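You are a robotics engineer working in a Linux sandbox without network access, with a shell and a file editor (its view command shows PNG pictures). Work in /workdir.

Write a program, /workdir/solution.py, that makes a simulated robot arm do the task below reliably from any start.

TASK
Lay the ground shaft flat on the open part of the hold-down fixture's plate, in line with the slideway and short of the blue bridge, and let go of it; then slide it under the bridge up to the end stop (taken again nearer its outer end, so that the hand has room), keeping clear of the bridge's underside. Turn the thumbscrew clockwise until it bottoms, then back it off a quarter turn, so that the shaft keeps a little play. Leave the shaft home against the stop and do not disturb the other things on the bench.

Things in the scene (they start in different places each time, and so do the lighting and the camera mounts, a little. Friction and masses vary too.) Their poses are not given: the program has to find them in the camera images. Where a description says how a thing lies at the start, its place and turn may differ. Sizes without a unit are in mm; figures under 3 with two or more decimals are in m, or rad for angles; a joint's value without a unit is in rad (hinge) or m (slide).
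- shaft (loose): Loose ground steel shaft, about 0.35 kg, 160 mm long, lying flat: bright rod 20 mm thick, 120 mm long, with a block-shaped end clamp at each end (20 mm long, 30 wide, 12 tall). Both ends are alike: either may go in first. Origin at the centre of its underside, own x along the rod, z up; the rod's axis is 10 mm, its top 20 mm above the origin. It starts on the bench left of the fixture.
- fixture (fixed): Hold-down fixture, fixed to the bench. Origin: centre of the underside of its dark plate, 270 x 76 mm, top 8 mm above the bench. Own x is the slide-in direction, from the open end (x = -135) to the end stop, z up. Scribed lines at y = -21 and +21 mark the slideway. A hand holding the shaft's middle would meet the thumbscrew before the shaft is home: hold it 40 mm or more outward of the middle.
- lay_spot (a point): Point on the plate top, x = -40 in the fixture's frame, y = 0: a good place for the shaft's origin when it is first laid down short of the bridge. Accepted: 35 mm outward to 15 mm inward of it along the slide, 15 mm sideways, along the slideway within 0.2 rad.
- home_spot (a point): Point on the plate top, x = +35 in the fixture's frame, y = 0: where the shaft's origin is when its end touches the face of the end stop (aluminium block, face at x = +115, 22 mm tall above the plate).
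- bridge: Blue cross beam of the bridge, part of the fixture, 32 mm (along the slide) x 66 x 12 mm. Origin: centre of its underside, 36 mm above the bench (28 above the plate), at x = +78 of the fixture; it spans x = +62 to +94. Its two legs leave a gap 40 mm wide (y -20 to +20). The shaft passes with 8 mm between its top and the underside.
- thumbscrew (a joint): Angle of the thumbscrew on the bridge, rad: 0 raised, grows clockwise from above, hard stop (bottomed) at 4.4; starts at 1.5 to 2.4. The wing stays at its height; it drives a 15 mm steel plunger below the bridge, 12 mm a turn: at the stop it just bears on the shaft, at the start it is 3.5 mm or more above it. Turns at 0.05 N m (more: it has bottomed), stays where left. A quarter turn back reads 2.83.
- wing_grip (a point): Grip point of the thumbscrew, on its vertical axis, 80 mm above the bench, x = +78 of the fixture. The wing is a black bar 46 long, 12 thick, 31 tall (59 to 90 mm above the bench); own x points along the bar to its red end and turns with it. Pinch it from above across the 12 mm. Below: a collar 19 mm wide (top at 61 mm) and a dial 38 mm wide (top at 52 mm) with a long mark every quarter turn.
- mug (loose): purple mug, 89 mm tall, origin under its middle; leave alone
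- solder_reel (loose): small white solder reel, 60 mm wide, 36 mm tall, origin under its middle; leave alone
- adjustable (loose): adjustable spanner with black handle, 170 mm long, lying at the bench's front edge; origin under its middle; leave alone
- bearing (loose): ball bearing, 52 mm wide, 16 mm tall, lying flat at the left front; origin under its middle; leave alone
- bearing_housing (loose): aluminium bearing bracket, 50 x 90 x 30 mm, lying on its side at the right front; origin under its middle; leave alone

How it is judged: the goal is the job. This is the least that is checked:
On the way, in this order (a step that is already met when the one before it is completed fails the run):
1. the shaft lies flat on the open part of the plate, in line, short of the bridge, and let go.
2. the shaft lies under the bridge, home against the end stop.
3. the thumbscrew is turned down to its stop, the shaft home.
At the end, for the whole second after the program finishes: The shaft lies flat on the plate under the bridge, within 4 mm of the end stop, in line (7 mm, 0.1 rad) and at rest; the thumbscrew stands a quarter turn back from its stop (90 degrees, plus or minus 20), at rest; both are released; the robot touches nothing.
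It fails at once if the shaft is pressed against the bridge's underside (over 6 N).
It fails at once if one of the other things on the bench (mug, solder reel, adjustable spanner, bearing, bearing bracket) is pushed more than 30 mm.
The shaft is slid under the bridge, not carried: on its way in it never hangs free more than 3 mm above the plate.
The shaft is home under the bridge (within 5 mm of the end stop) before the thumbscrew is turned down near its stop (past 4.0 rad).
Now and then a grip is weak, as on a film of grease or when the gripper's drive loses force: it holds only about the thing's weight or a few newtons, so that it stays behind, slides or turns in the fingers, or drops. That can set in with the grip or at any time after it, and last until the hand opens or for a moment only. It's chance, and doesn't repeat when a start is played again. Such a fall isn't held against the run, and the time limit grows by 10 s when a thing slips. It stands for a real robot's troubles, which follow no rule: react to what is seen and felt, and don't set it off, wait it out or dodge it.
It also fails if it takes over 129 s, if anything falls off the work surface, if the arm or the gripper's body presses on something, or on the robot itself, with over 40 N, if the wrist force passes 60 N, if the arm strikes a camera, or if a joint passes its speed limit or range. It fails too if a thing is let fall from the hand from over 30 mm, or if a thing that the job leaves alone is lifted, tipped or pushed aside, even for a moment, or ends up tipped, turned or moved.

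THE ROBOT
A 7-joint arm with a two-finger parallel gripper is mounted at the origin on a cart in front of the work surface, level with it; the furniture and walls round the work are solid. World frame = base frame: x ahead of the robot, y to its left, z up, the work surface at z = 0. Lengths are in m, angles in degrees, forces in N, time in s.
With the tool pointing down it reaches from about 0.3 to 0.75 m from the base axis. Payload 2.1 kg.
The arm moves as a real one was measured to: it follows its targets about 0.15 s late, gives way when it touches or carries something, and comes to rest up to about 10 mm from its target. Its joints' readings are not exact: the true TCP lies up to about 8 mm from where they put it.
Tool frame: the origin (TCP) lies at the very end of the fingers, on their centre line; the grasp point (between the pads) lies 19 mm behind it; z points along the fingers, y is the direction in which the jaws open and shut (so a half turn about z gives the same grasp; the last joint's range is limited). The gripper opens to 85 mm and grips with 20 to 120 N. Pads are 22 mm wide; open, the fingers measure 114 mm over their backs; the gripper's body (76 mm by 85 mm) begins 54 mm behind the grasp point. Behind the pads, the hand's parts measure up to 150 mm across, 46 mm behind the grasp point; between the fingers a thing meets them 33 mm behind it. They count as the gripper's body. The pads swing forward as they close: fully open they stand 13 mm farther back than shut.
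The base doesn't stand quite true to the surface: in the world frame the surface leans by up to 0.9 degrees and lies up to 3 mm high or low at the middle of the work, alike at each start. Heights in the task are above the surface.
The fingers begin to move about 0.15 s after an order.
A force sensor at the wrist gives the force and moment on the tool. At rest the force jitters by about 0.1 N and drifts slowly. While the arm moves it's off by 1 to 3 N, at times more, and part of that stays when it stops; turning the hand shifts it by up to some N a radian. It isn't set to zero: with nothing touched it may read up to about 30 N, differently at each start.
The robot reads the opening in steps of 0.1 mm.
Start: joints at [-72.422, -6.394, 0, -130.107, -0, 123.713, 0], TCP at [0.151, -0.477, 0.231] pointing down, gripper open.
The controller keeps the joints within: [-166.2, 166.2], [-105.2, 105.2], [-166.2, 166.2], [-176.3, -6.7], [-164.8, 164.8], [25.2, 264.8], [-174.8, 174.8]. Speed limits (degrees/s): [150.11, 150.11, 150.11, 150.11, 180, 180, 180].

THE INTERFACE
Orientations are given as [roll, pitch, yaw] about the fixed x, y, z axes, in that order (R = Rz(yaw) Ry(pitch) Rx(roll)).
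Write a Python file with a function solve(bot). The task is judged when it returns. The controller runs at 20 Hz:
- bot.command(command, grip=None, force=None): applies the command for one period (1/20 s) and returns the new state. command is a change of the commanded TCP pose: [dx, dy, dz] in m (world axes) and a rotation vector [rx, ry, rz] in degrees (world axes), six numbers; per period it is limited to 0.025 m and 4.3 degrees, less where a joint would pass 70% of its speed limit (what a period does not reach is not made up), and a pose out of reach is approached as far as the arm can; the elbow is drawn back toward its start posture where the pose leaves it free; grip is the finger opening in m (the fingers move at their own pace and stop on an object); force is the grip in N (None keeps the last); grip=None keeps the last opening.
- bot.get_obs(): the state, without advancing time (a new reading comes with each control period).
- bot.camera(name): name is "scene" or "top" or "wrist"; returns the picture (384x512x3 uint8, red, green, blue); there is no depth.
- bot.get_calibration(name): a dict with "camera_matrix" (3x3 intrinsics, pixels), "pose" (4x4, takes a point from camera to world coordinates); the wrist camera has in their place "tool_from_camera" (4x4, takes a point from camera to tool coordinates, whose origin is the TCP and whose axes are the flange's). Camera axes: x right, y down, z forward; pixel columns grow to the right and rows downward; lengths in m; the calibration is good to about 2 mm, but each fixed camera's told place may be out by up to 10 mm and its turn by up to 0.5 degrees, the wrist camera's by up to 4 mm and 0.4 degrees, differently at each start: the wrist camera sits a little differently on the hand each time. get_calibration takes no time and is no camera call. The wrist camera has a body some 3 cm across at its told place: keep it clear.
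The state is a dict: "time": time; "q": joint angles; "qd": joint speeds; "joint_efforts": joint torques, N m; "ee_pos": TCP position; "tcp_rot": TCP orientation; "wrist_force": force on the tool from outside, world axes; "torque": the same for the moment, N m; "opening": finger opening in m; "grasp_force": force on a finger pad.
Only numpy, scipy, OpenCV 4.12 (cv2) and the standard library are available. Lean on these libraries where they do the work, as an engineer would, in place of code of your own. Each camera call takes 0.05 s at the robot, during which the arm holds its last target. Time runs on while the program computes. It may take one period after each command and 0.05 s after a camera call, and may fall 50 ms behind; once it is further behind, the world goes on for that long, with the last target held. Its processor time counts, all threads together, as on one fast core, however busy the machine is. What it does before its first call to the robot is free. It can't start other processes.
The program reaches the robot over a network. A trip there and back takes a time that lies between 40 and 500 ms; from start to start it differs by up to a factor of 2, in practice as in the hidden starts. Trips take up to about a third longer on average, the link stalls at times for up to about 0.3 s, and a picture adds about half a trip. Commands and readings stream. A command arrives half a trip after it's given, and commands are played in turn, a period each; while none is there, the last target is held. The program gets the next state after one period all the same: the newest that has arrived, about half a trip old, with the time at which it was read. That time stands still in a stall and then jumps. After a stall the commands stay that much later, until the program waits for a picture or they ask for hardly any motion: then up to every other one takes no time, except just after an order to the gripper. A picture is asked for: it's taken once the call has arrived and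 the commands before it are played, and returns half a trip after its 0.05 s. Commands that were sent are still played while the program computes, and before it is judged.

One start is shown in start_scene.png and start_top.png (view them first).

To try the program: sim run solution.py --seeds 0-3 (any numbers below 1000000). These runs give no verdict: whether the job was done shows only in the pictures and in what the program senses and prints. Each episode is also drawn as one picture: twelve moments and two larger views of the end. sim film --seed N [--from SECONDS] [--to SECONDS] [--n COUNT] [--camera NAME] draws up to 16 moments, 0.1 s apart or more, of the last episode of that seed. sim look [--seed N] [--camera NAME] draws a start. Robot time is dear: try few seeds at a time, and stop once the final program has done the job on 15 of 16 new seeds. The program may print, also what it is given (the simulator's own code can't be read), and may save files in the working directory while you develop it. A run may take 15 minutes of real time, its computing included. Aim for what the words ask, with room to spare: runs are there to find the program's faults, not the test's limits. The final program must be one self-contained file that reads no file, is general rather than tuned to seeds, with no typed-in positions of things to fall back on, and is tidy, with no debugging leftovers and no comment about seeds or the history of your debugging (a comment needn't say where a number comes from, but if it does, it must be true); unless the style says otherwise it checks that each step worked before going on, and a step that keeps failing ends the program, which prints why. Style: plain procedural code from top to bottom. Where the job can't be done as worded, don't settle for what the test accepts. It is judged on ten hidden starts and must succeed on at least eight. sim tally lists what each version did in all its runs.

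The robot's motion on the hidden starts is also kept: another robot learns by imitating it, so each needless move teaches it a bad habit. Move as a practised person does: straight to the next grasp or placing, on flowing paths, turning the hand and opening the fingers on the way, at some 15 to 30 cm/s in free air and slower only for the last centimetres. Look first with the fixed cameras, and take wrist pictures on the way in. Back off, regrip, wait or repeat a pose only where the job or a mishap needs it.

View /workdir/start_scene.png

View /workdir/start_top.png

```bash
cd /workdir; ls -la; sim --help; sim run --help; sim look --help; sim film --help; python3 -V; nproc; python3 -c "import matplotlib"
```

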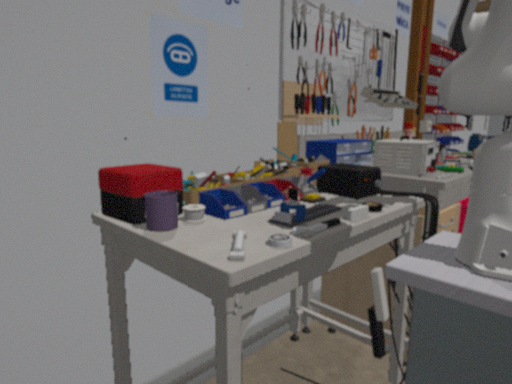

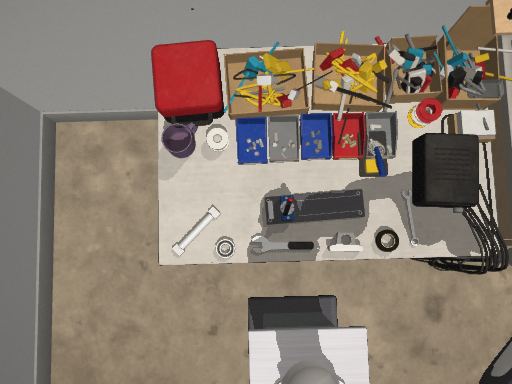

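```text
total 604
drwxr-xr-x  3 agent agent   4096 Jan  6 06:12 .
drwxr-xr-x 23 root  root    4096 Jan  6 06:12 ..
drwxr-xr-x  2 agent agent   4096 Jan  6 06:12 pics
-rw-r--r--  1 agent agent 324942 Jan  1  1970 start_scene.png
-rw-r--r--  1 agent agent 276643 Jan  1  1970 start_top.png
usage: sim [-h] {run,look,film,tally} ...

positional arguments:
  {run,look,film,tally}

options:
  -h, --help            show this help message and exit
usage: sim run [-h] [--seeds SEEDS] [--film] program

positional arguments:
  program

options:
  -h, --help     show this help message and exit
  --seeds SEEDS
  --film
usage: sim look [-h] [--seed SEED] [--camera CAMERA]

options:
  -h, --help       show this help message and exit
  --seed SEED
  --camera CAMERA
usage: sim film [-h] [--seed SEED] [--from START] [--to STOP] [--n N]
                [--camera CAMERA]

options:
  -h, --help       show this help message and exit
  --seed SEED
  --from START
  --to STOP
  --n N
  --camera CAMERA
Python 3.13.15
4
Traceback (most recent call last):
  File "<string>", line 1, in <module>
    import matplotlib
ModuleNotFoundError: No module named 'matplotlib'
```

```bash
cd /workdir; for s in 1 2 3 4 5 6 7 8; do sim look --seed $s --camera top; done; sim look --seed 1 --camera wrist; sim look --seed 1; ls pics; sim tally
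```

```text
picture: /workdir/pics/look_1.png
picture: /workdir/pics/look_2.png
picture: /workdir/pics/look_3.png
picture: /workdir/pics/look_4.png
picture: /workdir/pics/look_5.png
picture: /workdir/pics/look_6.png
picture: /workdir/pics/look_7.png
picture: /workdir/pics/look_8.png
picture: /workdir/pics/look_9.png
picture: /workdir/pics/look_10.png
look_1.png
look_10.png
look_2.png
look_3.png
look_4.png
look_5.png
look_6.png
look_7.png
look_8.png
look_9.png
no runs yet
```

```bash
cd /workdir; python3 -c "
import cv2,numpy as np
ims=[cv2.imread(f'pics/look_{i}.png') for i in range(1,11)]
print([i.shape for i in ims])
c=[cv2.resize(i[110:290,130:450],None,fx=2.5,fy=2.5,interpolation=cv2.INTER_CUBIC) for i in ims[:8]]
cv2.imwrite('m.png',np.vstack([np.hstack(c[i:i+2]) for i in range(0,8,2)]))
"
```

View /workdir/m.png

View /workdir/pics/look_9.png

```text
[(384, 512, 3), (384, 512, 3), (384, 512, 3), (384, 512, 3), (384, 512, 3), (384, 512, 3), (384, 512, 3), (384, 512, 3), (384, 512, 3), (384, 512, 3)]
```

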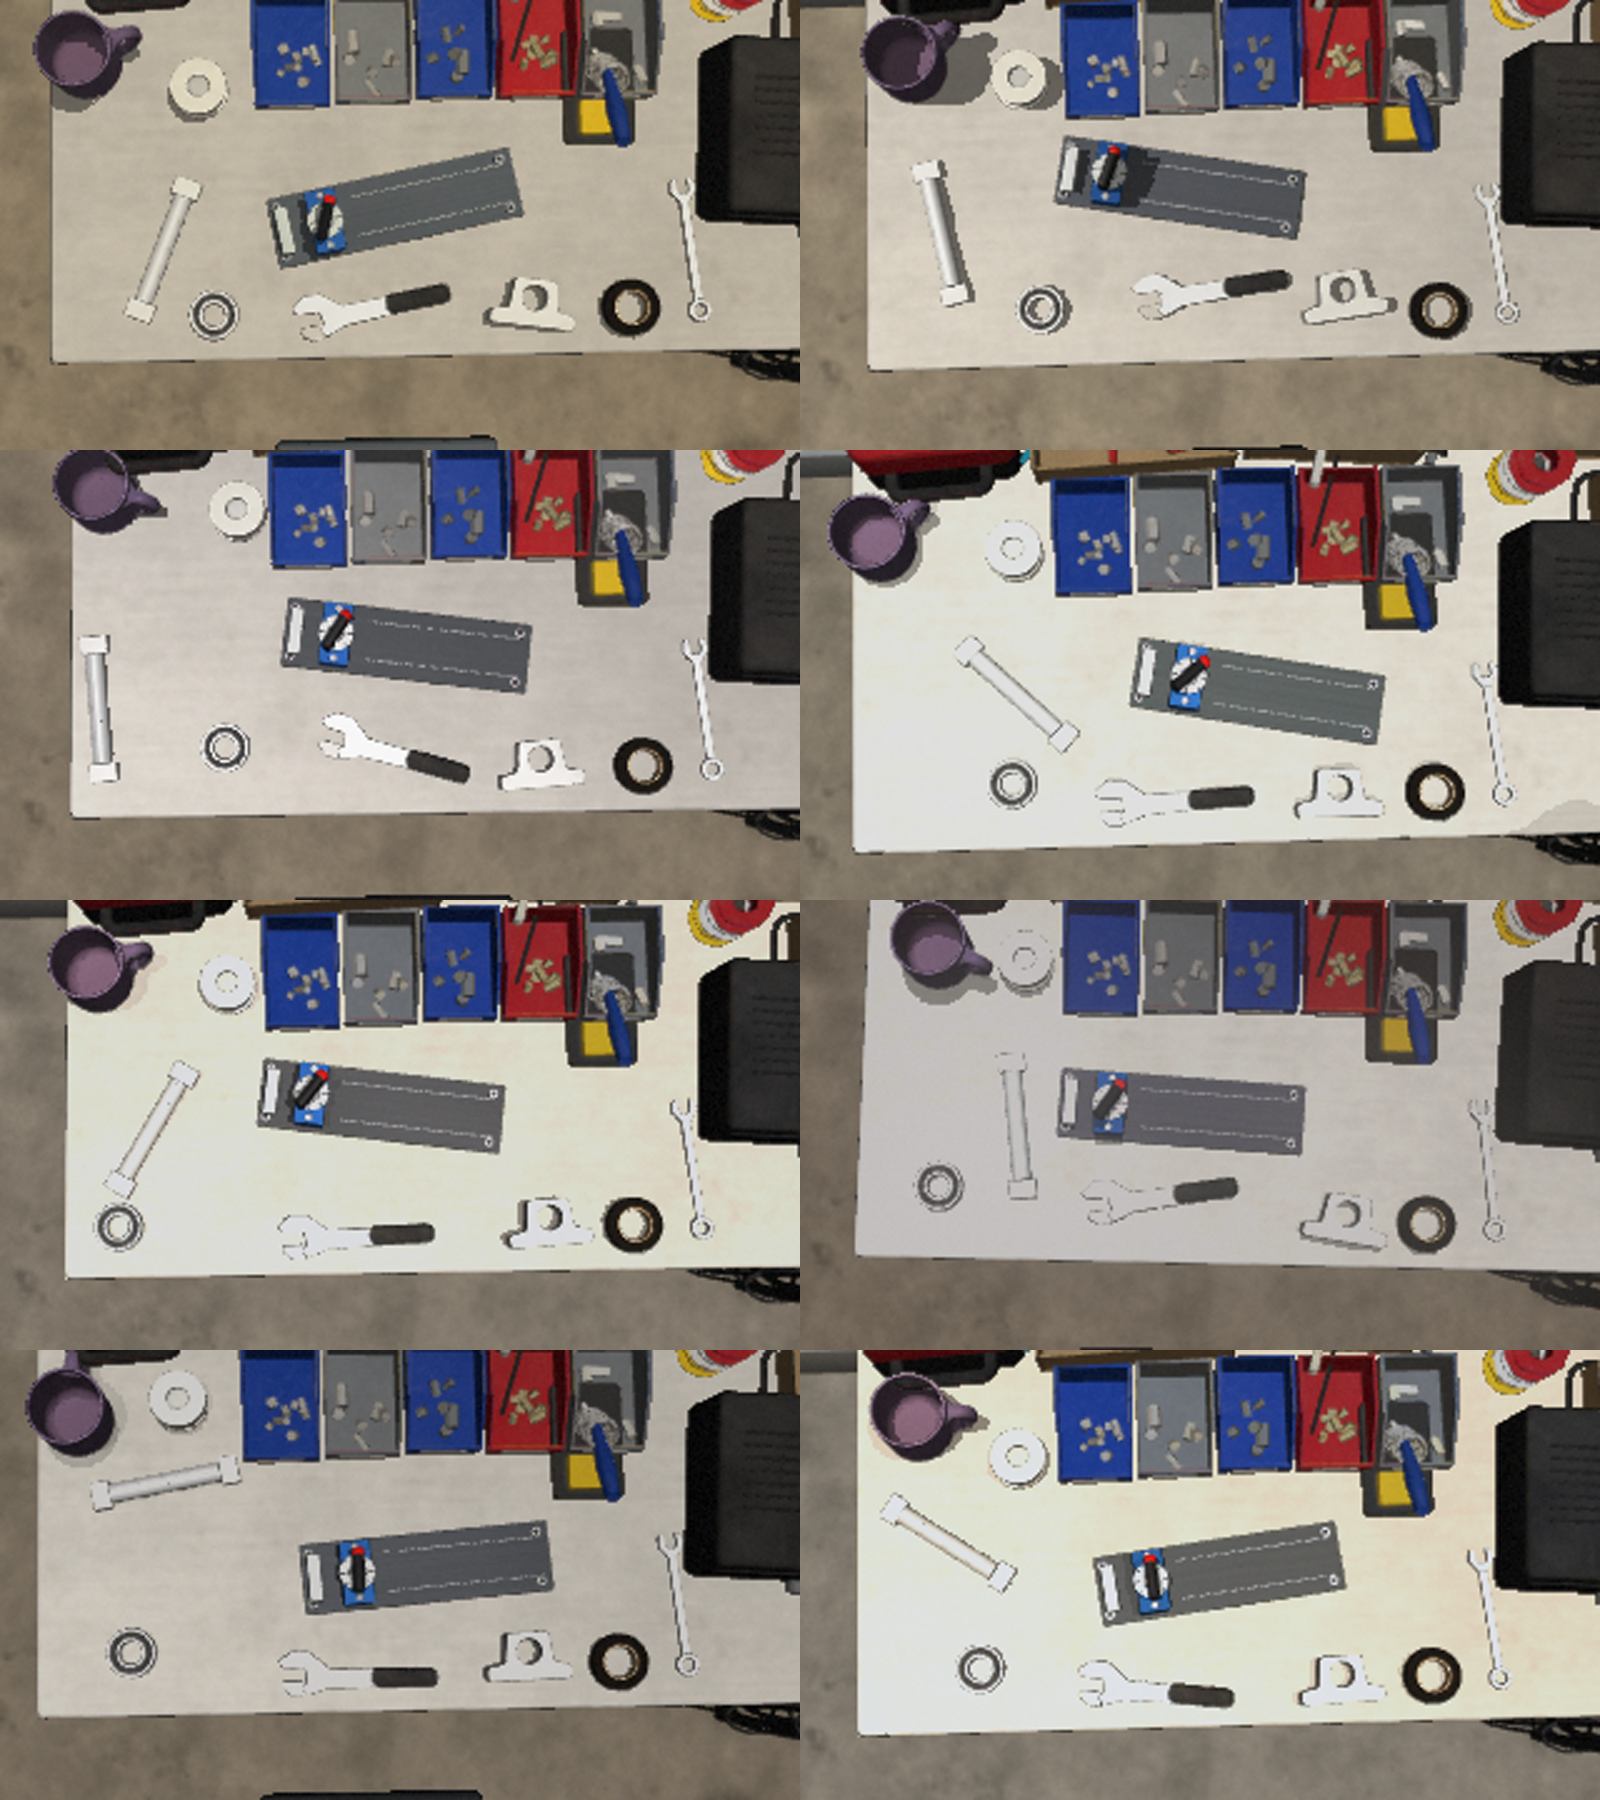

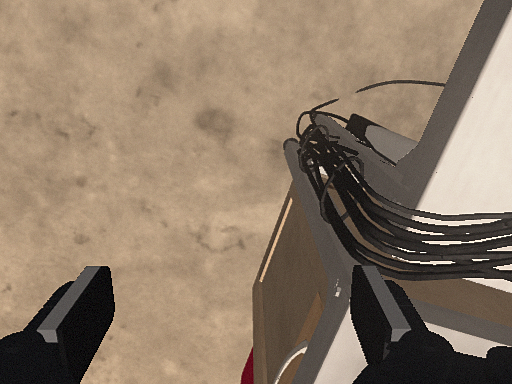

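```bash
cd /workdir; mkdir -p data; cat > probe0.py <<'E'
import numpy as np, cv2, pickle,time
np.set_printoptions(precision=4,suppress=True)
def solve(bot):
    for n in ("scene","top","wrist"): print(n,bot.get_calibration(n))
    print(bot.get_obs())
    im=bot.camera("top"); print(bot.get_obs()["time"])
    for i in range(5): print(bot.command([0]*6)["time"])
E
sim run probe0.py --seeds 1
```

```text
seed 1: ran (2.48 s)
  peaks (forces smoothed over 0.04 s; joint_speed as a share of its limit): {'wrist_N': 0.05, 'joint_speed': 0.0}
  printed:
    scene {'camera_matrix': array([[373.6551,   0.    , 261.6699],
           [  0.    , 373.6551, 191.1059],
           [  0.    ,   0.    ,   1.    ]]), 'pose': array([[-0.7215, -0.1396,  0.6782, -0.1215],
           [-0.6923,  0.1574, -0.7042,  0.821 ],
           [-0.0084, -0.9776, -0.2103,  0.2723],
           [ 0.    ,  0.    ,  0.    ,  1.    ]])}
    top {'camera_matrix': array([[508.793 ,   0.    , 258.5703],
           [  0.    , 508.793 , 185.4376],
           [  0.    ,   0.    ,   1.    ]]), 'pose': array([[-0.0191, -0.996 ,  0.0877,  0.3842],
           [-0.9998,  0.0193,  0.0014,  0.1142],
           [-0.0031, -0.0877, -0.9961,  1.3785],
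           [ 0.    ,  0.    ,  0.    ,  1.    ]])}
    wrist {'camera_matrix': array([[411.3661,   0.    , 254.6522],
           [  0.    , 411.3661, 183.5612],
           [  0.    ,   0.    ,   1.    ]]), 'tool_from_camera': array([[-0.0004,  0.9509,  0.3094, -0.0795],
           [-1.    , -0.0003, -0.0003, -0.0064],
           [-0.0002, -0.3094,  0.9509, -0.1429],
           [ 0.    ,  0.    ,  0.    ,  1.    ]])}
    {'time': 0.0, 'q': array([ -72.4216,   -6.4348,    0.0003, -130.1617,    0.0005,  123.7072,
             -0.0007]), 'qd': array([-0.0798, -0.0169,  0.1118,  0.0671,  0.0691,  0.0701,  0.007 ]), 'joint_efforts': array([  0.0077, -26.5603,  -0.0574,  22.9998,   0.6797,   2.4439,
            -0.0135]), 'ee_pos': array([ 0.1509, -0.4763,  0.2312]), 'tcp_rot': array([-179.9996,    0.0196,  -72.4208]), 'wrist_force': array([ 1.1131, -6.9168, -3.1608]), 'torque': array([ 0.0191, -0.0128,  0.0173]), 'grasp_force': 0.0, 'opening': 0.085386}
    0.45
    0.5
    0.55
    0.5917
    0.6333
    0.6833
seed 1 drawn, picture: /workdir/pics/film_1_1.png
1 run
```

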